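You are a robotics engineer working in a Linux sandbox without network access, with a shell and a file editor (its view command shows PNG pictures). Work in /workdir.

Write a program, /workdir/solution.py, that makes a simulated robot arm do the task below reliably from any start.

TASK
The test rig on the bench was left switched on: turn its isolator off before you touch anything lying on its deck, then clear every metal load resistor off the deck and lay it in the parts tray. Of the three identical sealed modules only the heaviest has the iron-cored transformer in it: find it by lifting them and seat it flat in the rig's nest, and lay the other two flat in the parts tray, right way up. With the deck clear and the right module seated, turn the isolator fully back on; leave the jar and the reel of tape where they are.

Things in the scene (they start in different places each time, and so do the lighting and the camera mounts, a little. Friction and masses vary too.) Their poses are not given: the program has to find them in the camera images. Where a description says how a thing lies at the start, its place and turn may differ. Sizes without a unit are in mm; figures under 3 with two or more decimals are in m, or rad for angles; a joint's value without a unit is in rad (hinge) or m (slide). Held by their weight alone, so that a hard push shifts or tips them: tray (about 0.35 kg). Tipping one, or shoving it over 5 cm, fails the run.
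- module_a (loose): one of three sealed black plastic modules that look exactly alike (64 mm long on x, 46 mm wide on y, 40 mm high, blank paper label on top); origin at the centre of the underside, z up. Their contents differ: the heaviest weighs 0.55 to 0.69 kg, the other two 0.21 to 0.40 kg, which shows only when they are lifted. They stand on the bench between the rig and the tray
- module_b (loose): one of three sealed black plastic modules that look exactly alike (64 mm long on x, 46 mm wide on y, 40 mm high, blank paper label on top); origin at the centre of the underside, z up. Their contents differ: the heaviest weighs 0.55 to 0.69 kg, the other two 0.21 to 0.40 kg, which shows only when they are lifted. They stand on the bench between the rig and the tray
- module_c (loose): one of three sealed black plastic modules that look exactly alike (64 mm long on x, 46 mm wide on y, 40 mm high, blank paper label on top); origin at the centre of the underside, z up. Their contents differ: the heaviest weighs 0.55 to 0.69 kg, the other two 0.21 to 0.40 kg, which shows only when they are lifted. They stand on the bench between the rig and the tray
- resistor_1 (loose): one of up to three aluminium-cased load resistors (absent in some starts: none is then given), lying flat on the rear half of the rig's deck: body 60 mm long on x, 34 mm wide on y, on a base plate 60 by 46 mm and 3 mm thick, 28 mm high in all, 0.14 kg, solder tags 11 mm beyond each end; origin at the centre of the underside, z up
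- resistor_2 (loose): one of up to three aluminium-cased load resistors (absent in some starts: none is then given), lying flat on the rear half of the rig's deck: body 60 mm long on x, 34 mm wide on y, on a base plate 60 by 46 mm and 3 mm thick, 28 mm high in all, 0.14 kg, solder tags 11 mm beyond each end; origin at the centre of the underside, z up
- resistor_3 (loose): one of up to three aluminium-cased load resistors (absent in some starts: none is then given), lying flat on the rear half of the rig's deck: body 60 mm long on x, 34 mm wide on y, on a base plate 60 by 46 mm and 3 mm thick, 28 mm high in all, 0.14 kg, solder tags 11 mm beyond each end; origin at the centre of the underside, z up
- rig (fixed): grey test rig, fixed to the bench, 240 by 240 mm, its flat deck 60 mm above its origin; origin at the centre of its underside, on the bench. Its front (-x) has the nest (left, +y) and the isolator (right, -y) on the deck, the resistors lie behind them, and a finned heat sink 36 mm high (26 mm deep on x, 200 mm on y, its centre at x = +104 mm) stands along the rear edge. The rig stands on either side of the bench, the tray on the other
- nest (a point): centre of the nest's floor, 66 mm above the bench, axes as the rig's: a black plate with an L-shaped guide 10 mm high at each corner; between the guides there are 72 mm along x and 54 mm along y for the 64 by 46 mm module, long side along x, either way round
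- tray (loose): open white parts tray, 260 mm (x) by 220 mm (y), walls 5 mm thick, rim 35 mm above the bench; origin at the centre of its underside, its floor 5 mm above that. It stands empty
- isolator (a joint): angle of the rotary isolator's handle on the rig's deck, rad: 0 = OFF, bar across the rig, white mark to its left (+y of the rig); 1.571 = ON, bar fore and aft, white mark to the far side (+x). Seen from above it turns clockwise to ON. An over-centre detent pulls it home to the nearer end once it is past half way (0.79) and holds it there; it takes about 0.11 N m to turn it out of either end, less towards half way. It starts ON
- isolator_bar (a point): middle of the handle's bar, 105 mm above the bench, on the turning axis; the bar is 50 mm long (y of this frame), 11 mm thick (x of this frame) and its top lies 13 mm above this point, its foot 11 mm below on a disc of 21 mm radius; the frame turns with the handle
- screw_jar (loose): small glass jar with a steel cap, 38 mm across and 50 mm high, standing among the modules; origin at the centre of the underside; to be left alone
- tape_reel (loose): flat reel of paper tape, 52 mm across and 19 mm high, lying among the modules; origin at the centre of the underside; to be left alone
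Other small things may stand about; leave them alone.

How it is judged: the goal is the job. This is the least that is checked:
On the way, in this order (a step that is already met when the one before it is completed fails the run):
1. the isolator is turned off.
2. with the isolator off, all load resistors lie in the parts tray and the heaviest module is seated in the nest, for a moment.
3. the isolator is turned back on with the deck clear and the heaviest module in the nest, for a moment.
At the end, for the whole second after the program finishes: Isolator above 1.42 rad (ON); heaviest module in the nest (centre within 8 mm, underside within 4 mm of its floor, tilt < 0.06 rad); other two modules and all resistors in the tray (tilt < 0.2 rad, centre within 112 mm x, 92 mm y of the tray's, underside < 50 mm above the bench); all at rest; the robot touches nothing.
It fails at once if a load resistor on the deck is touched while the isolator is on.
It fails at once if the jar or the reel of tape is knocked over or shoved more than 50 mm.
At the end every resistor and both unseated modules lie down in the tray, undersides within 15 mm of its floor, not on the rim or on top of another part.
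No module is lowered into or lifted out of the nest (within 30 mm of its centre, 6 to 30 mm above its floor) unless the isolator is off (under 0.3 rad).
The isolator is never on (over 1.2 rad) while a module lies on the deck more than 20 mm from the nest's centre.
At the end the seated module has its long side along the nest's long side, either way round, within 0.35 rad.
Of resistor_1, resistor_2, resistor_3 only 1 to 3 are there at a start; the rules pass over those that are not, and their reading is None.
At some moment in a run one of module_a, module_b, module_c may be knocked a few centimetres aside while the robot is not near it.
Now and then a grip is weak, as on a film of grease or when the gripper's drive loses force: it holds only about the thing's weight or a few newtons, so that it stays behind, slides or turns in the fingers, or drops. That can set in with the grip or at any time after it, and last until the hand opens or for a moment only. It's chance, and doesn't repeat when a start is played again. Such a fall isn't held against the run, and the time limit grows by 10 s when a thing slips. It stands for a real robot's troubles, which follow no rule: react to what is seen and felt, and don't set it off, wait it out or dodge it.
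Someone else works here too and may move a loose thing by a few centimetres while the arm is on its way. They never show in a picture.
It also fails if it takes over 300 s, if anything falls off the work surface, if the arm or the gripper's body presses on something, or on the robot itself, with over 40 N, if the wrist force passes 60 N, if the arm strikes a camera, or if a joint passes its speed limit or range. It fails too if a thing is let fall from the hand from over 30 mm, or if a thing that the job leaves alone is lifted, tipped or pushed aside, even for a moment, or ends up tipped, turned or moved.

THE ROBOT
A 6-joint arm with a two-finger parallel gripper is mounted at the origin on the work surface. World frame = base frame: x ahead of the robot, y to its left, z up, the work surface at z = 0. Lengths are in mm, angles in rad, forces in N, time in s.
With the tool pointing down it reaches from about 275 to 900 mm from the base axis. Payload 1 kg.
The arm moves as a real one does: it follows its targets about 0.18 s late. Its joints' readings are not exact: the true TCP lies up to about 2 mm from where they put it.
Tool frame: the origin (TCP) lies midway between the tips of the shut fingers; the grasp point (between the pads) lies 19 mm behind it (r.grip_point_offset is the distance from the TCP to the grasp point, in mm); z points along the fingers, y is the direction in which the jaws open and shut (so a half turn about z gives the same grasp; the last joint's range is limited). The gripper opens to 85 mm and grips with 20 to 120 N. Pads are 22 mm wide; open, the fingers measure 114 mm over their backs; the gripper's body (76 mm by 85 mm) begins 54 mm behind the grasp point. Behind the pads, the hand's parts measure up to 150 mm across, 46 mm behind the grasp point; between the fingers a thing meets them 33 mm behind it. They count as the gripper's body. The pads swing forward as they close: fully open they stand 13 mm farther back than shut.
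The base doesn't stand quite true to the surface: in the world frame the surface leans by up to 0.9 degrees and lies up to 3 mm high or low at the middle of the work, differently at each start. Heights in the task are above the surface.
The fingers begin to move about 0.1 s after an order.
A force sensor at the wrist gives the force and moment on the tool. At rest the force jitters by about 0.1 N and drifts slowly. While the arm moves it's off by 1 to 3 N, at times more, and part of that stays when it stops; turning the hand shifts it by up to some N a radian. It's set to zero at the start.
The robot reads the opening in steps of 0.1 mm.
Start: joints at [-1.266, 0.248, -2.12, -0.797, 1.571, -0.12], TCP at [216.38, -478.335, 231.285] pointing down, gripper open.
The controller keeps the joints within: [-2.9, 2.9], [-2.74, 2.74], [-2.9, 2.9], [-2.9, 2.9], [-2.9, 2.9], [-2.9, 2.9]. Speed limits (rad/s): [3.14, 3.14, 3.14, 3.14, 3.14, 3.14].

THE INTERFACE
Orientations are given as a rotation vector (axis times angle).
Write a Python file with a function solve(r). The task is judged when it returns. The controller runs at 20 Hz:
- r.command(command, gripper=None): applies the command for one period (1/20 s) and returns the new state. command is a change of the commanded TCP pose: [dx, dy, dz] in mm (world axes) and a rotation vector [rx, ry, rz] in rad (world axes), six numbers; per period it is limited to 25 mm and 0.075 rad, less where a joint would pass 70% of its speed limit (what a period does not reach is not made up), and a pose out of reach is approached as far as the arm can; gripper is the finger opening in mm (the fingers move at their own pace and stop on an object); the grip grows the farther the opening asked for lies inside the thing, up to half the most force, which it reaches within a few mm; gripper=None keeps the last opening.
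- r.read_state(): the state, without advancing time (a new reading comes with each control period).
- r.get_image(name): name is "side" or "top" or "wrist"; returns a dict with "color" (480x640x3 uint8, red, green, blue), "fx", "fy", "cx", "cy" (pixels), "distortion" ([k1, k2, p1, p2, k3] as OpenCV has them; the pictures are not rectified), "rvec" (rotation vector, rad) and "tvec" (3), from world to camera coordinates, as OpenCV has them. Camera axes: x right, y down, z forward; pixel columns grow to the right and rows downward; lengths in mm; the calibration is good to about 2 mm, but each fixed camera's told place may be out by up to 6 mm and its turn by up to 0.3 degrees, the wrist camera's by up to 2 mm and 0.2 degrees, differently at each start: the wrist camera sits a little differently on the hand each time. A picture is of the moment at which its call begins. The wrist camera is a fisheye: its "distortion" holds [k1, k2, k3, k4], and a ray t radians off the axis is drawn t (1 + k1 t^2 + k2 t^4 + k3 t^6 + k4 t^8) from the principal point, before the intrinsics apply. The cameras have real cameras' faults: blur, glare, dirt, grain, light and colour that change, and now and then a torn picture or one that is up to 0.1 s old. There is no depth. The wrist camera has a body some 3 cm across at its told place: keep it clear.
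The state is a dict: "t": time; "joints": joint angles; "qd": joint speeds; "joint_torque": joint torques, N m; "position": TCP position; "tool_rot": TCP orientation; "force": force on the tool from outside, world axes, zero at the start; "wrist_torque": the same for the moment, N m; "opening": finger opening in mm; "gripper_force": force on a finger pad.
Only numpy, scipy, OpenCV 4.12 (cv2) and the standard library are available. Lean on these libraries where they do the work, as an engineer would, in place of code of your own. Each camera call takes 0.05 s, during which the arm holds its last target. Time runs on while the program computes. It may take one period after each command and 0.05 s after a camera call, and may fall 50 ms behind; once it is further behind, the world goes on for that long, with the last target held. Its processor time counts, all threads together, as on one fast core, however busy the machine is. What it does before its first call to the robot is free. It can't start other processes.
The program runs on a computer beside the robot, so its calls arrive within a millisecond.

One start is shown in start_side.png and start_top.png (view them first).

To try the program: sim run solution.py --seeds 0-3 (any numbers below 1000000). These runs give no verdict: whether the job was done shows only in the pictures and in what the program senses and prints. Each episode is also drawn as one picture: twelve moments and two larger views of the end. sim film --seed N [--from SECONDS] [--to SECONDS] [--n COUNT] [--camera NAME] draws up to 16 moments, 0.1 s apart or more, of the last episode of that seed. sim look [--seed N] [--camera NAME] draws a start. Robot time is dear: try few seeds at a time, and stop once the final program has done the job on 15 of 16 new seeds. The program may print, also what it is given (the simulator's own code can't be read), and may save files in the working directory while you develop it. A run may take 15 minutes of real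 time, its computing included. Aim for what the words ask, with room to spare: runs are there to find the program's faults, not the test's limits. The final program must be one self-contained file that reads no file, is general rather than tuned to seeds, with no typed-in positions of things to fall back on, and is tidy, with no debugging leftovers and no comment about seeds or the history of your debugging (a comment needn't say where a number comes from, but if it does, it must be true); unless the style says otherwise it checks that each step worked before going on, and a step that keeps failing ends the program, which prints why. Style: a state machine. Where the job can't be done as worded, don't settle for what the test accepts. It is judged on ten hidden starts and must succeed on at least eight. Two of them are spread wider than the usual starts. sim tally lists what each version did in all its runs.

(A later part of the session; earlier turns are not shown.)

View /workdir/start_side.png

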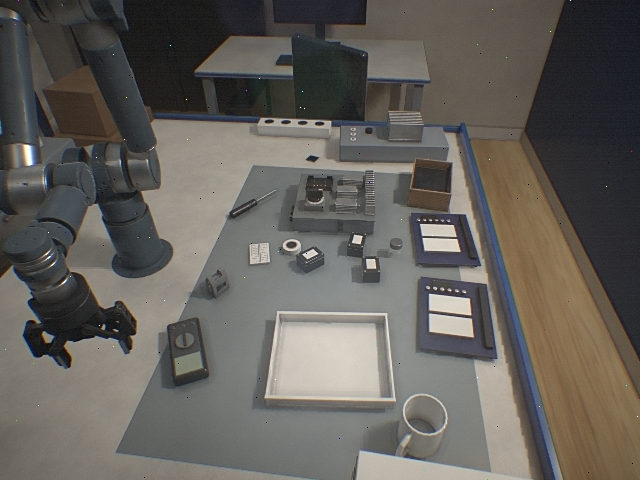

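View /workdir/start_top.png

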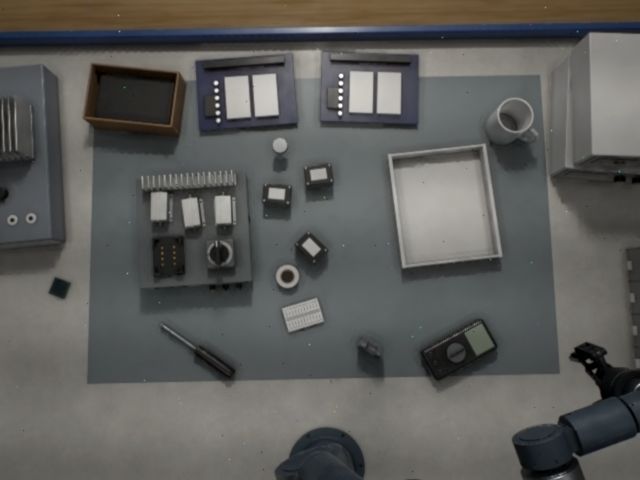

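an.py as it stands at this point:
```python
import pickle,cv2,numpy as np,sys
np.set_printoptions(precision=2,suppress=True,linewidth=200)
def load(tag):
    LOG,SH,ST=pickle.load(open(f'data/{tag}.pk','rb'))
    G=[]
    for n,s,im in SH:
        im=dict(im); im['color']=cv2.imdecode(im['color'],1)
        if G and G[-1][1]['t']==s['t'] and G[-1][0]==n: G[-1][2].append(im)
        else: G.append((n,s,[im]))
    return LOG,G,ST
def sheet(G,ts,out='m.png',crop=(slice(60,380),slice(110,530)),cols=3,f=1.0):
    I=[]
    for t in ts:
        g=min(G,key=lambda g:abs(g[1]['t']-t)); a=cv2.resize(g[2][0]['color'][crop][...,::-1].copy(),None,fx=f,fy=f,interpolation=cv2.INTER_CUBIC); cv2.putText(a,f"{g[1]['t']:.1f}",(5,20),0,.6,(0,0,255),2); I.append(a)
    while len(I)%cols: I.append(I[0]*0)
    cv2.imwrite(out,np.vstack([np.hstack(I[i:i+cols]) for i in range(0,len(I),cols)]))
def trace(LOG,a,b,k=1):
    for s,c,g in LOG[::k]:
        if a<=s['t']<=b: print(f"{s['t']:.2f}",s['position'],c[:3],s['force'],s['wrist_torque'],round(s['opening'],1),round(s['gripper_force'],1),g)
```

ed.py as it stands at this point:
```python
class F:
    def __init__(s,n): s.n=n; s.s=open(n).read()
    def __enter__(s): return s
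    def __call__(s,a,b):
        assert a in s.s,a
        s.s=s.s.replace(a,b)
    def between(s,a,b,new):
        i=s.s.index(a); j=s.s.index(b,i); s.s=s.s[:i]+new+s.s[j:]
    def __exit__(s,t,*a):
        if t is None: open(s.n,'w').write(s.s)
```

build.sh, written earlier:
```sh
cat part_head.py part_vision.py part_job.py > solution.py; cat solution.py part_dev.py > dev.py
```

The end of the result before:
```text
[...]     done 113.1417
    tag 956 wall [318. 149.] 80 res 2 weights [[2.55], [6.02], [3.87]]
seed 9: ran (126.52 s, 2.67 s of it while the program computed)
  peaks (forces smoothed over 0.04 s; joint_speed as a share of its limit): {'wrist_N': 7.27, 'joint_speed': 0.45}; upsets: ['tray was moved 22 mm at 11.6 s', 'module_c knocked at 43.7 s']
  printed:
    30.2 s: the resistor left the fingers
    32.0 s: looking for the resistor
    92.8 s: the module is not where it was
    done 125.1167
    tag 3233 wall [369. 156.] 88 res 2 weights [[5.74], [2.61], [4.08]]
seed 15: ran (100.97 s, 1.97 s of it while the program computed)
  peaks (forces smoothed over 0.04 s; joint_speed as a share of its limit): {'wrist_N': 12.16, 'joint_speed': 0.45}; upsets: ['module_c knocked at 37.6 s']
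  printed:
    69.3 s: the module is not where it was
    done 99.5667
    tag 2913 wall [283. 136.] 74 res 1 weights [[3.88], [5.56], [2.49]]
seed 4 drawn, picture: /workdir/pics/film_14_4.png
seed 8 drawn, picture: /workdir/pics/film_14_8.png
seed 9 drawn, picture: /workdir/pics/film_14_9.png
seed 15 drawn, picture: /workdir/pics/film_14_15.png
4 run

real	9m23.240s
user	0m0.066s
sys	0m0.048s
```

```bash
cd /workdir; cat > ends.py <<'E'
import sys,cv2,numpy as np
I=[]
for f in sys.argv[1:]:
    a=cv2.imread(f)[675:]; b=np.hstack([a[100:350,670:1140]]); cv2.putText(b,f.split('_')[-1][:-4],(5,20),0,.7,(0,0,255),2); I.append(cv2.resize(b,None,fx=1.45,fy=1.45,interpolation=cv2.INTER_CUBIC))
while len(I)%2: I.append(I[0]*0)
cv2.imwrite('m2.png',np.vstack([np.hstack(I[i:i+2]) for i in range(0,len(I),2)]))
E
python3 ends.py pics/film_14_*; sed -n '/offset/,/50\.. /p' data/3233.txt | head -60| cut -c1-220; python3 -c "
from an import *
L,G,S=load(3233)
trace(L,27.6,31,2); sheet(G,[10,26,32,34,35,36,38,44,50])"
```

View /workdir/m2.png

View /workdir/m.png

```text
   offset [-0.02 -0.34 -0.  ] plane [ 1.04 -0.86 -0.35]
13.4 switch_off  
    handle [1.54 2.27]
    handle [-0.04  2.03]
25.6 choose  
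25.6 approach resistor(546.6,-296.0,61.7 y2.67 t0.00) 
    search RESISTOR_TOP ['0.93(546.6,-296.0,62.1 y2.70 t0.00)', '0.50(560.6,-242.0,62.1 y0.27 t0.00)', '0.47(528.6,-364.0,62.1 y1.53 t0.00)']
    refine RESISTOR_TOP (545.9,-295.9,62.1 y2.67 t0.00) 0.98
27.2 grip resistor(545.9,-295.9,62.1 y2.67 t0.00) room 9.0 op 52 w 34
29.8 lay_in_tray resistor(545.9,-295.9,62.1 y2.67 t0.00) 
!! 30.2 s: the resistor left the fingers
32.0 search resistor(544.8,-294.3,62.1 y2.67 t0.00) 
!! 32.0 s: looking for the resistor
    search RESISTOR_TOP ['0.38(644.8,-228.3,2.1 y0.18 t0.00)']
    search RESISTOR_TOP ['0.41(650.8,-322.3,9.1 y0.00 t0.00)']
    search RESISTOR_TOP ['0.39(640.8,-218.3,16.1 y0.09 t0.00)']
    search RESISTOR_TOP ['0.49(558.8,-230.3,23.1 y0.18 t0.00)']
    search RESISTOR_TOP ['0.52(558.8,-232.3,30.1 y0.18 t0.00)', '0.47(470.8,-248.3,30.1 y0.09 t0.00)']
    search RESISTOR_TOP ['0.53(558.8,-234.3,37.1 y0.18 t0.00)', '0.50(472.8,-252.3,37.1 y0.00 t0.00)', '0.50(426.8,-228.3,37.1 y1.71 t0.00)', '0.48(544.8,-292.3,37.1 y2.61 t0.00)']
    search RESISTOR_TOP ['0.61(546.8,-294.3,44.1 y2.61 t0.00)', '0.55(550.8,-198.3,44.1 y0.18 t0.00)', '0.52(430.8,-230.3,44.1 y1.71 t0.00)', '0.50(484.8,-224.3,44.1 y1.62 t0.00)']
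    search RESISTOR_TOP ['0.77(548.8,-200.3,51.1 y0.18 t0.00)', '0.75(544.8,-296.3,51.1 y2.70 t0.00)', '0.51(448.8,-220.3,51.1 y0.09 t0.00)', '0.48(486.8,-228.3,51.1 y1.71 t0.00)']
    search RESISTOR_TOP ['0.93(544.8,-294.3,58.1 y2.70 t0.00)', '0.91(548.8,-204.3,58.1 y0.18 t0.00)', '0.53(438.8,-234.3,58.1 y1.62 t0.00)']
    search RESISTOR_TOP ['0.94(544.8,-294.3,65.1 y2.70 t0.00)', '0.92(548.8,-206.3,65.1 y0.18 t0.00)', '0.49(442.8,-234.3,65.1 y1.62 t0.00)']
    search RESISTOR_TOP ['0.75(548.8,-210.3,72.1 y0.18 t0.00)', '0.74(544.8,-296.3,72.1 y2.70 t0.00)']
    search RESISTOR_TOP ['0.60(544.8,-296.3,79.1 y2.70 t0.00)', '0.56(548.8,-212.3,79.1 y0.18 t0.00)']
    refine RESISTOR_TOP (544.1,-295.4,61.6 y2.66 t0.03) 0.99
    refine RESISTOR_TOP (547.0,-205.2,62.6 y0.19 t0.04) 0.99
    refine RESISTOR_TOP (544.7,-294.8,61.7 y2.67 t0.00) 0.99
36.0 choose resistor(544.7,-294.8,61.7 y2.67 t0.00) 
36.0 approach resistor(544.7,-294.8,61.7 y2.67 t0.00) 
    search RESISTOR_TOP ['0.93(544.7,-294.8,62.1 y2.70 t0.00)', '0.48(560.7,-240.8,62.1 y0.27 t0.00)']
    refine RESISTOR_TOP (544.3,-294.4,62.1 y2.66 t0.00) 0.98
38.0 grip resistor(544.3,-294.4,62.1 y2.66 t0.00) room 9.0 op 52 w 34
40.5 lay_in_tray resistor(544.3,-294.4,62.1 y2.66 t0.00) 
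    refine TRAY (462.4,332.5,0.8 y0.13 t0.00) 0.57
    search TRAY_COARSE ['0.52(462.4,334.1,0.8 y0.13 t0.00)']
    refine TRAY (462.4,332.5,0.8 y0.13 t0.00) 0.58
    lower -0.7
49.3 check_placed resistor(469.0,281.6,5.8 y1.70 t0.00) 
    search RESISTOR_TOP ['0.75(469.0,283.6,5.8 y1.71 t0.00)']
    refine RESISTOR_TOP (470.5,283.5,5.8 y1.72 t0.00) 0.92
49.3 choose resistor(470.5,283.5,5.8 y1.72 t0.00) 
49.3 approach resistor(548.0,-205.2,61.5 y0.18 t0.00) 
    search RESISTOR_TOP ['0.87(548.0,-205.2,61.8 y0.18 t0.00)']
    refine RESISTOR_TOP (548.2,-206.0,61.8 y0.18 t0.00) 0.98
51.9 grip resistor(548.2,-206.0,61.8 y0.18 t0.00) room 9.0 op 52 w 34
54.3 lay_in_tray resistor(548.2,-206.0,61.8 y0.18 t0.00) 
    refine TRAY (462.4,332.5,0.8 y0.13 t0.00) 0.58
    search TRAY_COARSE ['0.52(462.4,334.1,0.8 y0.13 t0.00)']
    refine TRAY (462.4,332.5,0.8 y0.13 t0.00) 0.58
    lower -0.5
62.8 check_placed resistor(397.6,272.1,6.4 y1.70 t0.00) 
    search RESISTOR_TOP ['0.76(397.6,274.1,6.4 y1.71 t0.00)']
    refine RESISTOR_TOP (399.4,274.3,6.4 y1.72 t0.00) 0.94
62.8 choose resistor(399.4,274.3,6.4 y1.72 t0.00) 
62.8 approach module(604.9,106.5,-0.1 y-0.01 t0.00) 
    search LABEL ['0.99(604.9,106.5,0.2 y0.00 t0.00)', '0.68(634.9,42.5,0.2 y1.80 t0.00)', '0.57(614.9,176.5,0.2 y3.06 t0.00)', '0.46(582.9,72.5,0.2 y3.06 t0.00)']
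    refine LABEL (605.1,105.5,0.2 y-0.00 t0.00) 1.00
    refine LABEL (632.2,42.9,0.2 y1.61 t0.00) 0.44
    refine LABEL (613.3,176.6,0.2 y-3.06 t0.00) 0.37
27.65 [ 546.7  -295.51  140.79] [-0.04  0.01  0.  ] [-0.32  0.86 -0.04] [-0.   -0.   -0.02] 52.5 0.0 None
27.75 [ 546.71 -295.52  140.8 ] [ 0.    0.   -1.23] [-0.22  0.89  0.25] [0.01 0.01 0.01] 52.0 0.0 None
27.85 [ 546.77 -295.54  140.64] [ 0.    0.   -4.16] [-0.32  1.01  0.27] [-0.  0. -0.] 52.0 0.0 None
27.95 [ 547.12 -295.78  137.36] [ 0.    0.   -5.39] [-0.91  0.47  0.37] [-0.   -0.   -0.01] 52.0 0.0 None
28.05 [ 546.67 -295.46  128.84] [ 0.    0.   -5.39] [-0.37  1.11 -0.34] [ 0.   -0.01 -0.  ] 52.0 0.0 None
28.15 [ 546.18 -295.15  118.22] [ 0.    0.   -4.16] [-0.29  0.49 -0.54] [-0.  0. -0.] 52.0 0.0 None
28.25 [ 545.93 -295.02  108.1 ] [ 0.    0.   -1.23] [-0.61  1.42 -1.23] [-0.    0.   -0.01] 52.0 0.0 None
28.35 [ 545.64 -294.81  100.98] [ 0.    0.   -0.13] [-0.1   0.96 -0.96] [-0.    0.01 -0.01] 52.0 0.0 None
28.45 [ 546.07 -295.09   98.66] [ 0.    0.   -1.17] [-0.24  0.75 -0.  ] [ 0.   -0.01  0.  ] 52.0 0.0 None
28.55 [ 546.61 -295.45   97.75] [ 0.    0.   -2.21] [-0.41  0.2  -0.45] [-0.   -0.    0.01] 52.0 0.0 None
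28.65 [ 546.6  -295.43   94.95] [ 0.    0.   -2.33] [-0.23  0.78 -0.33] [-0.01 -0.01 -0.01] 52.0 0.0 None
28.75 [ 546.34 -295.26   90.54] [ 0.    0.   -2.33] [-0.12  1.01 -0.13] [-0.01 -0.01 -0.01] 52.0 0.0 None
28.85 [ 546.23 -295.2    85.84] [ 0.    0.   -2.33] [-1.35  0.54 -0.76] [-0.01  0.    0.  ] 52.0 0.0 None
28.95 [ 546.22 -295.19   81.17] [ 0.    0.   -2.21] [-0.84  0.3  -0.47] [ 0. -0. -0.] 52.0 0.0 None
29.05 [ 546.18 -295.17   76.55] [ 0.    0.   -1.17] [-0.24  0.78  0.06] [ 0.   -0.    0.01] 52.0 0.0 None
29.15 [ 546.02 -295.07   72.56] [ 0.    0.   -0.13] [-0.12  0.39 -0.46] [-0.02  0.01 -0.  ] 52.0 0.0 None
29.25 [ 546.03 -295.07   70.52] [0. 0. 0.] [-0.25  0.6  -0.2 ] [ 0.01 -0.01 -0.01] 52.0 0.0 None
29.35 [ 546.22 -295.19   70.09] [0. 0. 0.] [-0.54  0.72 -0.22] [ 0.01  0.   -0.01] 52.0 0.0 None
29.45 [ 546.28 -295.23   69.99] [0. 0. 0.] [-0.1   0.85 -0.11] [-0.    0.    0.01] 52.0 0.0 22
29.55 [ 546.31 -295.25   69.95] [0. 0. 0.] [-0.45  0.67 -0.  ] [-0.01 -0.02 -0.02] 46.2 0.0 22
29.65 [ 546.56 -295.62   70.4 ] [0. 0. 0.] [-0.38  0.02  1.77] [-0.12 -0.04  0.  ] 32.7 63.9 22
29.75 [ 546.53 -295.5    70.24] [0. 0. 0.] [-0.37  0.72  0.33] [-0.04 -0.03  0.  ] 32.7 64.0 22
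29.85 [ 546.55 -295.54   70.27] [0.   0.   1.71] [-0.29  0.66  0.82] [-0.02  0.02  0.01] 32.7 64.1 None
29.95 [ 546.45 -295.51   70.13] [0.   0.   5.76] [-0.    0.78  0.56] [-0.09 -0.04  0.01] 33.8 12.5 None
30.05 [ 544.39 -294.09   72.08] [0.   0.   7.46] [-0.47  2.47 -2.34] [-0.01  0.03  0.  ] 33.8 9.4 None
30.15 [ 544.9  -294.35   84.17] [0.   0.   7.06] [0.38 0.81 0.29] [-0.   -0.03  0.01] 33.8 5.4 None
30.25 [ 544.85 -294.31   98.52] [0.   0.   3.73] [1.21 1.03 0.62] [-0. -0.  0.] 23.3 0.0 None
30.35 [ 546.33 -295.21  111.16] [-0.08  0.13 -1.8 ] [1.41 0.33 1.32] [0.   0.03 0.  ] 22.0 0.0 None
30.45 [ 544.73 -294.42  105.65] [0. 0. 0.] [-0.69 -0.02 -0.75] [ 0.02  0.09 -0.  ] 22.0 0.0 None
30.55 [ 544.95 -294.47  100.85] [0. 0. 0.] [-0.07 -0.05 -0.43] [0.02 0.   0.01] 22.0 0.0 52
30.65 [ 545.17 -294.66   99.45] [0. 0. 0.] [ 0.07  1.03 -0.17] [ 0.01 -0.02 -0.01] 35.4 0.0 52
30.75 [ 544.92 -294.6    98.74] [0. 0. 0.] [-0.06  0.61 -0.08] [-0.01 -0.    0.  ] 50.1 0.0 52
30.85 [ 544.94 -294.55   98.57] [0. 0. 0.] [-0.36  0.72  0.07] [ 0. -0.  0.] 52.0 0.0 52
30.95 [ 544.83 -294.48   98.35] [0.   0.   0.42] [0.01 0.58 0.2 ] [-0.   -0.01 -0.  ] 52.0 0.0 None
```

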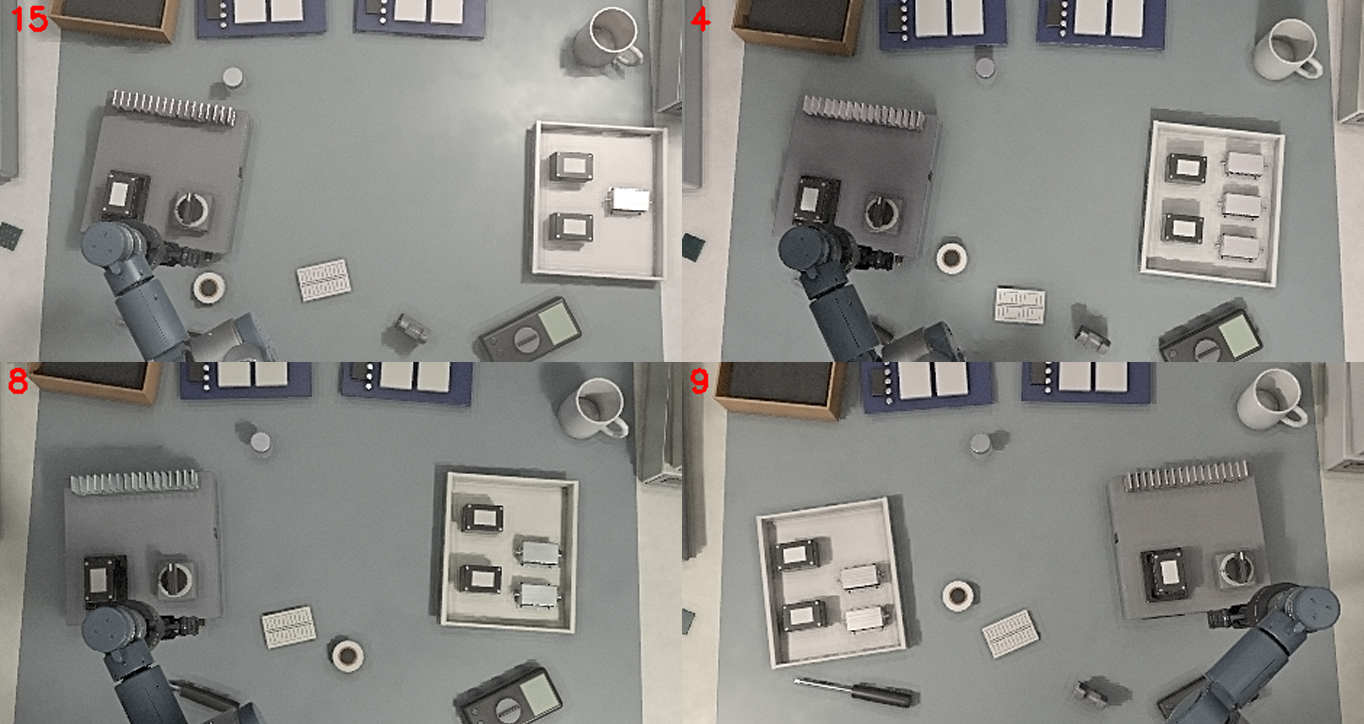

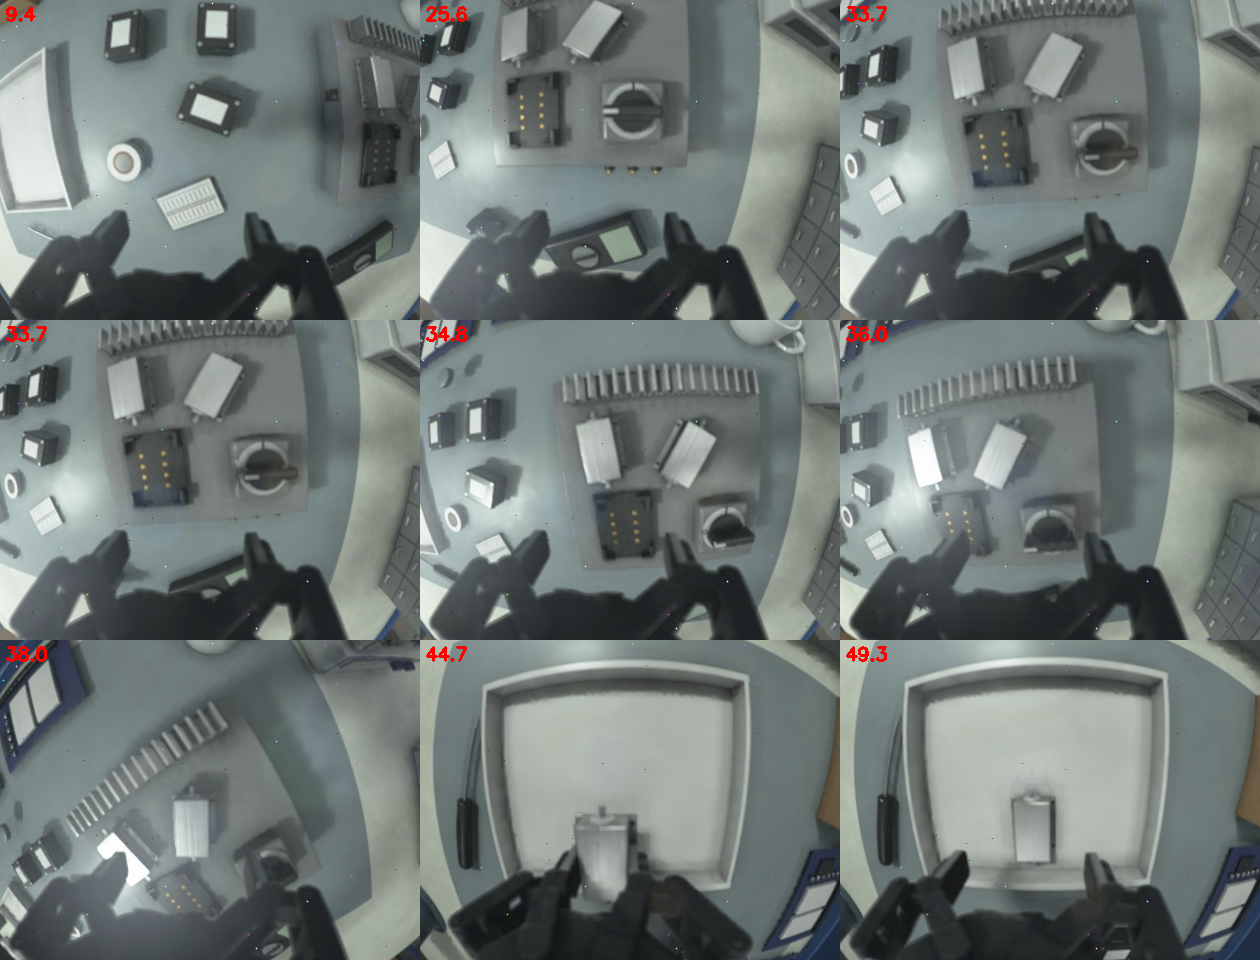

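```bash
cd /workdir; cat >> an.py <<'E'
def weak(tag):
    L,G,S=load(tag); out=[]
    for (a,_,_),(b,_,_) in zip(L,L[1:]):
        if a['gripper_force']>40 and b['gripper_force']<35 and abs(b['opening']-a['opening'])<2.5 and b['gripper_force']>0: out.append((round(b['t'],1),[n for t,n in S if t<=b['t']][-1],round(b['gripper_force'],1)))
    return out
E
python3 -c "
from an import *
for t in (334,1465,3634,2588,2527,956,3233,2913): print(t,weak(t))"
python3 - <<'E'
from ed import F
with F('part_job.py') as r:
    r('''                self.arm.halt()
                self.let_go(self.grasp.opening)''','''                self.arm.settle()
                self.let_go(self.grasp.opening)''')
E
cat > part_inject.py <<'E'

# ======== fault injection: lose each of the first few carried parts once at a chosen place
_cmd=Rec.command
INJ={'left':0,'done':set(),'job':None}
_ji=Job.__init__
def _init(s,r): _ji(s,r); INJ['job']=s
Job.__init__=_init
def _c(s,c,g=None):
    j=INJ['job']
    if INJ['left']>0:
        INJ['left']-=1
        return _cmd(s,c,g if g is not None else INJ['w']+2 if INJ['left'] else INJ['w']-12)
    if j.arm.held_width and id(j.part) not in INJ['done'] and len(INJ['done'])<4:
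        sc=j.scene; p=j.arm.pose.p; k=len(INJ['done'])
        rng=np.random.default_rng(int(abs(sc.rig.p[0])*100)+k); u=rng.uniform(-25,45)
        hit=(sc.tray_body.gap(p)<u+25) if j.part.kind is RESISTOR and k%2 or (j.part.kind is MODULE and not j.belongs_in_nest(j.part) and STATES[-1][1]=='lay_in_tray') else (sc.rig_body.gap(p)>u-20 if j.part.kind is RESISTOR else STATES[-1][1]=='seat' and sc.rig_body.gap(p)<u)
        if hit:
            INJ['done'].add(id(j.part)); INJ['left']=5; INJ['w']=j.arm.held_width; print('INJECT',j.part.kind.name,round(j.arm.state['t'],1),np.round(p))
    return _cmd(s,c,g)
Rec.command=_c
E
echo 'cat dev.py part_inject.py > inj.py' >> build.sh; sh build.sh; time sim run inj.py --seeds 5,6,7
```

```text
334 []
1465 []
3634 [(37.5, 'lay_in_tray', 28.2)]
2588 []
2527 []
956 []
3233 [(29.9, 'lay_in_tray', 12.5)]
2913 []
seed 5: ran (167.49 s, 5.29 s of it while the program computed)
  peaks (forces smoothed over 0.04 s; joint_speed as a share of its limit): {'wrist_N': 16.95, 'joint_speed': 0.45}; upsets: ['module_c knocked at 61.9 s']
  printed:
    INJECT resistor 31.1 [ 563. -202.  122.]
    31.5 s: the resistor left the fingers
    33.4 s: looking for the resistor
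    tight -5.0
    42.4 s: the hand met something in GRIP
    43.7 s: looking for the resistor
    tight -5.1
    54.7 s: the resistor left the fingers
    56.6 s: looking for the resistor
    tight -5.9
    76.8 s: the module is not where it was
    INJECT module 83.5 [548. 178.  73.]
    83.9 s: the module left the fingers
    85.8 s: looking for the module
    INJECT module 111.9 [ 456. -187.   99.]
    112.3 s: the module left the fingers
    114.1 s: looking for the module
    INJECT module 127.2 [571. 208.  76.]
    127.7 s: the module left the fingers
    129.4 s: looking for the module
    done 166.0917
    tag 2157 wall [346. 131.] 120 res 1 weights [[5.82], [2.39, 2.53], [3.54, 3.41]]
seed 6: ran (51.14 s, 3.74 s of it while the program computed)
  peaks (forces smoothed over 0.04 s; joint_speed as a share of its limit): {'wrist_N': 10.02, 'joint_speed': 0.45}; upsets: ['module_a knocked at 21.8 s']
  printed:
    INJECT resistor 28.7 [536. 208. 126.]
    29.1 s: the resistor left the fingers
    31.0 s: looking for the resistor
    37.1 s: the resistor is not where it was
    37.9 s: the resistor is not where it was
    38.7 s: the resistor is not where it was
    41.5 s: the hand met something in GRIP
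    42.8 s: looking for the resistor
    48.9 s: the resistor is not where it was
    49.7 s: the resistor is not where it was
    GIVEUP the resistor is not where it was, 5 times
    tag 213 wall [93. 54.] 48 res 2 weights [[], [], []]
seed 7: ran (155.66 s, 3.96 s of it while the program computed)
  peaks (forces smoothed over 0.04 s; joint_speed as a share of its limit): {'wrist_N': 11.96, 'joint_speed': 0.45}; upsets: ['module_b knocked at 33.6 s']
  printed:
    INJECT resistor 30.8 [ 567. -190.  125.]
    31.2 s: the resistor left the fingers
    33.0 s: looking for the resistor
    tight 0.5
    INJECT module 57.5 [477. 274.  79.]
    58.0 s: the module left the fingers
    59.8 s: looking for the module
    INJECT module 86.6 [471. 285.  79.]
    87.0 s: the module left the fingers
    88.8 s: looking for the module
    109.2 s: the module is not where it was
    INJECT module 116.2 [ 581. -158.  124.]
    116.7 s: the module left the fingers
    118.8 s: looking for the module
    done 154.1917
    tag 2082 wall [315. 131.] 114 res 1 weights [[3.99, 3.73], [5.69, 5.74], [2.51, 2.79]]
seed 5 drawn, picture: /workdir/pics/film_17_5.png
seed 6 drawn, picture: /workdir/pics/film_17_6.png
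seed 7 drawn, picture: /workdir/pics/film_17_7.png
3 run

real	8m39.081s
user	0m0.062s
sys	0m0.034s
```

```bash
cd /workdir; sed -n '/INJECT/,$p' data/213.txt | grep -v 'search RES' | cut -c1-200; sed -n '/INJECT/,/76.8/p' data/2157.txt | grep -v 'search RES'| cut -c1-200; python3 -c "
from an import *
L,G,S=load(213); sheet(G,[32.5,33.7,35,37,38,39],out='a.png')
L,G,S=load(2157); sheet(G,[35,36,37.5,46,58,60],out='b.png')
cv2.imwrite('m.png',np.vstack([cv2.imread('a.png'),cv2.imread('b.png')]))
L,G,S=load(3634); trace(L,37.2,39.5,3)"; python3 ends.py pics/film_17_{5,7}.png
```

View /workdir/m.png

View /workdir/m2.png

```text
!! INJECT resistor 28.7 [536. 208. 126.]
!! 29.1 s: the resistor left the fingers
31.0 search resistor(505.1,125.8,5.6 y-0.34 t0.00) 
!! 31.0 s: looking for the resistor
    refine RESISTOR_TOP (493.3,76.3,5.7 y2.54 t0.09) 0.77
    refine RESISTOR_TOP (566.2,129.8,17.7 y0.32 t0.01) 0.82
    refine RESISTOR_TOP (387.3,49.2,70.9 y1.73 t0.21) 0.95
    refine RESISTOR_TOP (389.1,13.8,25.9 y0.21 t0.06) 0.65
    refine RESISTOR_TOP (495.0,78.4,5.0 y2.55 t0.00) 0.77
34.6 choose resistor(495.0,78.4,5.0 y2.55 t0.00) 
34.6 approach resistor(495.0,78.4,5.0 y2.55 t0.00) 
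    refine RESISTOR_TOP (486.5,67.9,5.7 y2.55 t0.00) 0.87
    refine RESISTOR_TOP (562.0,142.8,5.7 y0.41 t0.00) 0.66
!! 37.1 s: the resistor is not where it was
37.1 approach resistor(486.5,67.9,5.7 y2.55 t0.00) 
    refine RESISTOR_TOP (493.2,77.9,5.7 y2.53 t0.00) 0.78
    refine RESISTOR_TOP (567.3,145.7,5.7 y0.38 t0.00) 0.69
!! 37.9 s: the resistor is not where it was
37.9 approach resistor(493.2,77.9,5.7 y2.53 t0.00) 
    refine RESISTOR_TOP (486.4,68.0,5.7 y2.55 t0.00) 0.88
    refine RESISTOR_TOP (561.9,143.0,5.7 y0.39 t0.00) 0.70
!! 38.7 s: the resistor is not where it was
38.7 approach resistor(486.4,68.0,5.7 y2.55 t0.00) 
    refine RESISTOR_TOP (493.2,77.6,5.7 y2.52 t0.00) 0.69
    refine RESISTOR_TOP (566.4,147.0,5.7 y0.31 t0.00) 0.71
39.6 grip resistor(493.2,77.6,5.7 y2.52 t0.00) room 9.0 op 52 w 34
!! 41.5 s: the hand met something in GRIP
42.8 search resistor(493.2,77.6,5.7 y2.52 t0.00) 
!! 42.8 s: looking for the resistor
    refine RESISTOR_TOP (500.2,83.2,5.2 y2.55 t0.05) 0.77
    refine RESISTOR_TOP (558.4,128.0,20.6 y0.32 t0.15) 0.90
    refine RESISTOR_TOP (534.0,-38.4,45.7 y0.25 t0.03) 0.64
    refine RESISTOR_TOP (501.1,84.2,5.0 y2.55 t0.00) 0.77
46.8 choose resistor(501.1,84.2,5.0 y2.55 t0.00) 
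46.8 approach resistor(501.1,84.2,5.0 y2.55 t0.00) 
    refine RESISTOR_TOP (493.1,73.8,5.6 y2.55 t0.00) 0.87
    refine RESISTOR_TOP (566.8,144.7,5.6 y0.38 t0.00) 0.65
!! 48.9 s: the resistor is not where it was
48.9 approach resistor(493.1,73.8,5.6 y2.55 t0.00) 
    refine RESISTOR_TOP (499.8,83.6,5.7 y2.53 t0.00) 0.76
    refine RESISTOR_TOP (561.2,145.4,5.7 y0.27 t0.00) 0.75
!! 49.7 s: the resistor is not where it was
!! INJECT resistor 31.1 [ 563. -202.  122.]
!! 31.5 s: the resistor left the fingers
33.4 search resistor(608.5,-98.1,-1.9 y1.56 t0.00) 
!! 33.4 s: looking for the resistor
    refine RESISTOR_TOP (631.6,-144.9,-3.5 y1.61 t0.04) 0.98
    refine RESISTOR_TOP (518.6,-30.1,11.0 y2.82 t0.08) 0.95
    refine RESISTOR_TOP (687.8,-108.0,18.3 y1.38 t0.31) 0.89
    refine RESISTOR_TOP (630.5,-144.8,-3.4 y1.60 t0.00) 0.98
37.8 choose resistor(630.5,-144.8,-3.4 y1.60 t0.00) 
37.8 approach resistor(630.5,-144.8,-3.4 y1.60 t0.00) 
!! INJECT module 83.5 [548. 178.  73.]
!! 83.9 s: the module left the fingers
85.8 search module(561.8,292.4,8.2 y1.26 t0.00) 
!! 85.8 s: looking for the module
    search LABEL ['0.51(563.8,308.4,3.2 y1.44 t0.00)', '0.47(467.8,266.4,3.2 y1.62 t0.00)']
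    search LABEL ['0.54(553.8,242.4,10.2 y1.26 t0.00)', '0.52(443.8,270.4,10.2 y1.44 t0.00)']
    search LABEL ['0.66(555.8,244.4,17.2 y1.35 t0.00)']
    search LABEL ['0.82(555.8,246.4,24.2 y1.35 t0.00)']
    search LABEL ['0.96(553.8,246.4,31.2 y1.35 t0.00)', '0.50(677.8,412.4,31.2 y1.44 t0.00)']
    search LABEL ['0.99(553.8,248.4,38.2 y1.35 t0.00)', '0.51(485.8,172.4,38.2 y1.62 t0.00)', '0.51(675.8,410.4,38.2 y1.44 t0.00)', '0.50(441.8,172.4,38.2 y0.45 t0.00)']
    search LABEL ['0.93(555.8,250.4,45.2 y1.35 t0.00)', '0.55(487.8,172.4,45.2 y1.53 t0.00)', '0.50(669.8,406.4,45.2 y1.35 t0.00)', '0.49(449.8,172.4,45.2 y2.25 t0.00)']
    refine LABEL (554.9,246.7,37.8 y1.36 t0.05) 1.00
    refine LABEL (484.3,174.9,47.6 y1.34 t0.08) 0.33
    refine LABEL (437.9,270.2,-1.5 y1.41 t0.06) 0.69
    refine LABEL (559.0,300.1,2.9 y1.51 t0.27) 0.51
    refine LABEL (487.0,170.4,37.7 y1.50 t0.03) 0.24
    refine LABEL (675.5,412.2,36.2 y1.45 t0.07) 0.50
90.3 choose module(554.9,246.7,37.8 y1.36 t0.05) 
90.3 approach module(554.9,246.7,37.8 y1.36 t0.05) 
92.7 grip module(554.9,246.7,37.8 y1.36 t0.05) room 9.0 op 64 w 46
95.5 weigh module(554.9,246.7,37.8 y1.36 t0.05) 
    inhand (0.5,0.9,6.3 y-0.00 t0.00) was (0.0,0.0,8.0 y0.00 t0.00)
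    inhand (0.6,0.9,6.1 y0.00 t0.00) was (0.0,0.0,8.0 y0.00 t0.00)
   weights [3.54 3.41]
96.9 lay_in_tray module(554.9,246.7,37.8 y1.36 t0.05) 
    refine TRAY (567.6,349.4,4.1 y-0.13 t0.00) 0.67
    search TRAY_COARSE ['0.52(567.0,353.8,4.1 y-0.13 t0.00)']
    refine TRAY (567.4,349.7,4.1 y-0.13 t0.00) 0.64
    inhand (0.7,1.0,6.1 y0.00 t0.00) was (0.0,0.0,8.0 y0.00 t0.00)
    lower 0.4
103.0 check_placed module(522.1,404.2,9.7 y1.44 t0.00) 
    search LABEL ['0.99(524.1,404.2,9.7 y1.44 t0.00)']
    refine LABEL (524.3,405.3,9.7 y1.43 t0.00) 1.00
103.0 choose module(524.3,405.3,9.7 y1.43 t0.00) 
103.0 approach module(521.7,-23.7,-1.2 y2.82 t0.00) 
    search LABEL ['0.98(521.7,-23.7,-0.8 y2.88 t0.00)', '0.55(551.7,-101.7,-0.8 y1.35 t0.00)']
    refine LABEL (522.0,-24.6,-0.8 y2.82 t0.00) 1.00
    refine LABEL (551.2,-98.2,-0.8 y1.23 t0.00) 0.32
105.8 grip module(522.0,-24.6,-0.8 y2.82 t0.00) room 9.0 op 64 w 46
108.7 weigh module(522.0,-24.6,-0.8 y2.82 t0.00) 
    inhand (0.1,1.0,6.4 y-3.14 t0.02) was (0.0,0.0,8.0 y-3.14 t0.00)
    inhand (0.3,1.0,9.5 y-3.14 t0.01) was (0.0,0.0,8.0 y-3.14 t0.00)
   weights [5.82]
110.1 seat module(522.0,-24.6,-0.8 y2.82 t0.00) 
!! INJECT module 111.9 [ 456. -187.   99.]
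!! 112.3 s: the module left the fingers
114.1 search module(432.7,-246.3,61.9 y3.09 t0.00) 
!! 114.1 s: looking for the module
    search LABEL ['0.57(444.7,-246.3,-3.6 y3.06 t0.00)', '0.47(334.7,-300.3,-3.6 y2.88 t0.00)', '0.46(394.7,-314.3,-3.6 y1.80 t0.00)']
    search LABEL ['0.61(444.7,-246.3,3.4 y3.06 t0.00)', '0.47(338.7,-296.3,3.4 y3.06 t0.00)', '0.47(388.7,-308.3,3.4 y0.09 t0.00)']
    search LABEL ['0.64(442.7,-246.3,10.4 y3.06 t0.00)', '0.50(382.7,-308.3,10.4 y3.06 t0.00)', '0.48(340.7,-294.3,10.4 y3.06 t0.00)']
    search LABEL ['0.62(442.7,-246.3,17.4 y3.06 t0.00)', '0.53(384.7,-308.3,17.4 y0.09 t0.00)', '0.50(320.7,-366.3,17.4 y1.17 t0.00)', '0.47(342.7,-288.3,17.4 y0.00 t0.00)']
    search LABEL ['0.60(450.7,-246.3,24.4 y1.62 t0.00)', '0.57(318.7,-366.3,24.4 y3.06 t0.00)', '0.52(386.7,-306.3,24.4 y0.09 t0.00)']
    search LABEL ['0.62(432.7,-246.3,31.4 y1.53 t0.00)', '0.57(318.7,-364.3,31.4 y3.06 t0.00)', '0.51(388.7,-306.3,31.4 y0.09 t0.00)']
    search LABEL ['0.68(428.7,-242.3,38.4 y0.00 t0.00)', '0.59(330.7,-362.3,38.4 y0.72 t0.00)', '0.54(312.7,-318.3,38.4 y1.98 t0.00)', '0.46(392.7,-304.3,38.4 y0.09 t0.00)']
    search LABEL ['0.75(430.7,-248.3,45.4 y3.06 t0.00)', '0.60(332.7,-358.3,45.4 y0.72 t0.00)', '0.59(312.7,-324.3,45.4 y0.45 t0.00)']
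    search LABEL ['0.93(430.7,-248.3,52.4 y3.06 t0.00)', '0.62(332.7,-366.3,52.4 y2.07 t0.00)', '0.61(312.7,-322.3,52.4 y0.36 t0.00)']
    search LABEL ['0.98(430.7,-246.3,59.4 y3.06 t0.00)', '0.63(334.7,-362.3,59.4 y2.07 t0.00)', '0.56(314.7,-320.3,59.4 y0.45 t0.00)', '0.47(382.7,-298.3,59.4 y0.45 t0.00)']
    search LABEL ['0.98(430.7,-246.3,66.4 y3.06 t0.00)', '0.64(336.7,-358.3,66.4 y2.07 t0.00)', '0.54(312.7,-312.3,66.4 y1.98 t0.00)', '0.50(386.7,-302.3,66.4 y0.36 t0.00)']
    search LABEL ['0.92(430.7,-246.3,73.4 y0.00 t0.00)', '0.64(338.7,-356.3,73.4 y2.07 t0.00)', '0.52(316.7,-308.3,73.4 y1.98 t0.00)', '0.51(386.7,-298.3,73.4 y0.36 t0.00)']
    refine LABEL (431.4,-246.8,62.6 y3.09 t0.01) 1.00
    refine LABEL (333.7,-355.4,73.8 y2.02 t0.09) 0.39
    refine LABEL (340.3,-355.2,66.9 y2.11 t0.09) 0.39
    refine LABEL (336.6,-362.9,61.3 y2.06 t0.07) 0.38
    refine LABEL (331.6,-365.0,53.8 y2.03 t0.02) 0.35
    refine LABEL (300.8,-322.4,36.6 y0.45 t0.18) 0.55
    refine LABEL (328.6,-352.3,42.4 y0.52 t0.22) 0.41
    refine LABEL (327.9,-357.0,37.9 y0.52 t0.17) 0.41
    refine LABEL (297.5,-328.2,30.8 y0.46 t0.14) 0.77
    refine LABEL (318.9,-364.5,32.2 y-3.14 t0.04) 0.36
    refine LABEL (316.1,-364.2,27.9 y3.11 t0.08) 0.34
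    refine LABEL (378.9,-312.4,11.8 y-0.14 t0.11) 0.34
    refine LABEL (379.0,-305.5,25.2 y0.03 t0.20) 0.31
    refine LABEL (388.8,-300.3,69.9 y0.44 t0.03) 0.32
    refine LABEL (385.6,-312.4,28.4 y-0.08 t0.18) 0.33
    refine LABEL (321.6,-368.0,19.3 y1.11 t0.01) 0.25
    refine LABEL (430.9,-247.0,62.6 y3.09 t0.00) 1.00
117.6 choose module(430.9,-247.0,62.6 y3.09 t0.00) 
117.6 approach module(687.6,-126.4,-2.0 y1.31 t0.00) 
    search LABEL ['0.98(693.6,-126.4,-2.4 y1.44 t0.00)', '0.60(661.6,-202.4,-2.4 y2.97 t0.00)', '0.54(747.6,-138.4,-2.4 y2.52 t0.00)', '0.54(711.6,-188.4,-2.4 y1.53 t0.00)']
    refine LABEL (692.6,-127.2,-2.4 y1.43 t0.00) 1.00
    refine LABEL (661.1,-201.9,-2.4 y2.98 t0.00) 0.43
    refine LABEL (748.0,-137.7,-2.4 y2.60 t0.00) 0.41
    refine LABEL (712.5,-187.7,-2.4 y1.33 t0.00) 0.46
120.3 grip module(692.6,-127.2,-2.4 y1.43 t0.00) room 9.0 op 64 w 46
123.4 weigh module(692.6,-127.2,-2.4 y1.43 t0.00) 
    inhand (0.7,0.9,5.7 y-0.00 t0.00) was (0.0,0.0,8.0 y0.00 t0.00)
    inhand (0.8,1.0,5.5 y0.00 t0.00) was (0.0,0.0,8.0 y0.00 t0.00)
   weights [2.39]
124.8 lay_in_tray module(692.6,-127.2,-2.4 y1.43 t0.00) 
!! INJECT module 127.2 [571. 208.  76.]
!! 127.7 s: the module left the fingers
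129.4 search module(561.9,299.0,8.3 y1.44 t0.00) 
!! 129.4 s: looking for the module
    search LABEL ['0.95(521.9,409.0,3.3 y1.44 t0.00)', '0.63(483.9,409.0,3.3 y1.44 t0.00)', '0.52(467.9,267.0,3.3 y1.53 t0.00)', '0.46(523.9,337.0,3.3 y1.80 t0.00)']
    search LABEL ['0.97(523.9,405.0,10.3 y1.44 t0.00)', '0.61(485.9,401.0,10.3 y1.44 t0.00)', '0.54(549.9,285.0,10.3 y1.80 t0.00)', '0.51(443.9,269.0,10.3 y1.44 t0.00)']
    search LABEL ['0.95(523.9,401.0,17.3 y1.44 t0.00)', '0.68(549.9,283.0,17.3 y1.71 t0.00)']
    search LABEL ['0.87(525.9,399.0,24.3 y1.44 t0.00)', '0.86(549.9,287.0,24.3 y1.80 t0.00)', '0.47(681.9,415.0,24.3 y1.44 t0.00)']
    search LABEL ['0.97(551.9,287.0,31.3 y1.80 t0.00)', '0.68(527.9,395.0,31.3 y1.53 t0.00)', '0.51(671.9,419.0,31.3 y2.97 t0.00)']
    search LABEL ['0.98(551.9,287.0,38.3 y1.71 t0.00)', '0.51(675.9,411.0,38.3 y1.44 t0.00)', '0.48(481.9,179.0,38.3 y1.89 t0.00)', '0.46(467.9,217.0,38.3 y1.08 t0.00)']
    search LABEL ['0.94(551.9,287.0,45.3 y1.80 t0.00)', '0.52(487.9,179.0,45.3 y1.62 t0.00)', '0.52(669.9,409.0,45.3 y1.35 t0.00)', '0.48(445.9,179.0,45.3 y0.36 t0.00)']
    refine LABEL (551.7,287.6,36.5 y1.75 t0.01) 1.00
    refine LABEL (524.1,404.1,10.9 y1.44 t0.03) 0.99
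    refine LABEL (488.7,408.6,4.2 y1.40 t0.08) 0.47
    refine LABEL (482.4,406.5,9.8 y1.40 t0.17) 0.53
    refine LABEL (486.2,178.5,46.0 y1.69 t0.05) 0.24
    refine LABEL (671.7,407.4,45.8 y1.42 t0.06) 0.50
    refine LABEL (468.7,265.1,-5.4 y1.46 t0.07) 0.46
    refine LABEL (672.1,419.1,37.3 y2.98 t0.08) 0.51
    refine LABEL (676.4,409.3,39.4 y1.42 t0.08) 0.50
    refine LABEL (437.9,269.6,-1.6 y1.41 t0.05) 0.72
133.6 choose module(551.7,287.6,36.5 y1.75 t0.01) 
133.6 approach module(551.7,287.6,36.5 y1.75 t0.01) 
136.2 grip module(551.7,287.6,36.5 y1.75 t0.01) room 9.0 op 64 w 46
139.1 weigh module(551.7,287.6,36.5 y1.75 t0.01) 
    inhand (0.5,0.9,6.2 y-3.14 t0.02) was (-0.0,-0.0,8.0 y-3.14 t0.00)
    inhand (0.6,0.9,6.2 y-3.14 t0.02) was (-0.0,-0.0,8.0 y-3.14 t0.00)
   weights [2.39 2.53]
140.6 lay_in_tray module(551.7,287.6,36.5 y1.75 t0.01) 
    refine TRAY (566.1,344.9,4.1 y-0.13 t0.00) 0.57
    search TRAY_COARSE ['0.53(567.0,344.8,4.1 y-0.13 t0.00)']
    refine TRAY (566.1,344.9,4.1 y-0.13 t0.00) 0.57
    inhand (0.8,1.2,5.3 y-3.14 t0.03) was (-0.0,-0.0,8.0 y-3.14 t0.00)
    lower 0.7
147.3 check_placed module(625.2,390.6,9.4 y1.44 t0.00) 
    search LABEL ['0.99(627.2,392.6,9.4 y1.44 t0.00)']
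    refine LABEL (627.3,392.4,9.4 y1.44 t0.00) 1.00
147.3 choose module(627.3,392.4,9.4 y1.44 t0.00) 
147.3 inspect  
    refine TRAY (566.8,347.6,4.1 y-0.13 t0.00) 0.70
    search TRAY_COARSE ['0.75(594.0,344.8,4.1 y-0.13 t0.00)']
    refine TRAY (594.5,343.9,4.1 y-0.13 t0.00) 0.37
    search LABEL ['0.99(430.9,-247.0,61.9 y3.06 t0.00)']
    refine LABEL (430.4,-247.3,62.7 y3.09 t0.00) 1.00
    search LABEL ['0.99(627.3,392.4,9.4 y1.44 t0.00)']
    refine LABEL (627.7,392.1,9.8 y1.44 t0.00) 1.00
    search LABEL ['0.94(524.3,405.3,9.7 y1.44 t0.00)']
    refine LABEL (523.4,404.9,9.9 y1.43 t0.00) 1.00
    refine RESISTOR_TOP (562.0,300.1,6.2 y1.50 t0.00) 0.72
155.3 switch_on  
    handle [-0.06  2.65]
    handle [1.6  2.86]
37.29 [484.98  52.28  74.78] [ 5.85  8.18 -0.05] [-0.43  4.28 -1.47] [0.04 0.02 0.05] 32.7 64.1 None
37.44 [501.98  77.05  74.49] [ 5.86  8.17 -0.05] [-1.64  4.08 -0.22] [0.05 0.02 0.06] 32.7 64.1 None
37.59 [519.3  101.58  74.18] [ 5.68  8.3  -0.05] [0.19 6.55 0.07] [0.03 0.02 0.06] 33.5 24.3 None
37.74 [536.36 126.27  73.83] [ 5.26  8.57 -0.05] [-0.63  4.81 -3.52] [0.05 0.01 0.06] 33.5 22.8 None
37.89 [552.57 151.52  73.48] [ 4.21  8.14 -0.04] [-1.16  3.72 -0.15] [0.03 0.   0.05] 33.5 22.8 None
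38.04 [566.46 176.43  73.23] [ 1.57  3.7  -0.01] [-2.74  4.99 -2.1 ] [ 0.09 -0.01  0.05] 33.5 22.8 None
38.19 [574.52 193.9   72.9 ] [ 0.08  0.18 -0.  ] [-0.77  5.07 -2.8 ] [ 0.1  -0.03  0.04] 33.5 22.8 None
38.34 [576.69 200.34  71.74] [0. 0. 0.] [-1.77  4.08 -1.04] [0.06 0.01 0.04] 33.5 22.8 None
38.49 [577.26 201.89  71.35] [0. 0. 0.] [-1.61  4.14 -1.28] [0.03 0.01 0.05] 33.5 22.8 None
38.64 [577.42 202.42  71.21] [0. 0. 0.] [-1.97  4.16 -1.35] [0.04 0.02 0.05] 33.5 22.8 None
38.89 [577.48 202.77  71.14] [-0.01 -0.34 -0.04] [-1.74  3.99 -1.3 ] [0.04 0.02 0.05] 33.5 22.8 None
39.04 [577.48 202.76  71.13] [-0.02 -1.    0.  ] [-1.6   4.4  -1.08] [0.04 0.01 0.05] 33.5 22.8 None
39.19 [577.58 202.46  71.13] [-0.01 -0.35  0.  ] [-1.75  4.73 -1.04] [0.07 0.03 0.06] 33.5 22.8 None
39.34 [577.01 199.65  70.18] [0. 0. 0.] [-2.16  4.73 -1.55] [0.04 0.01 0.04] 33.5 22.8 None
39.49 [576.92 198.41  69.99] [0. 0. 0.] [-2.06  4.27 -1.29] [0.04 0.   0.05] 33.5 22.8 None
```

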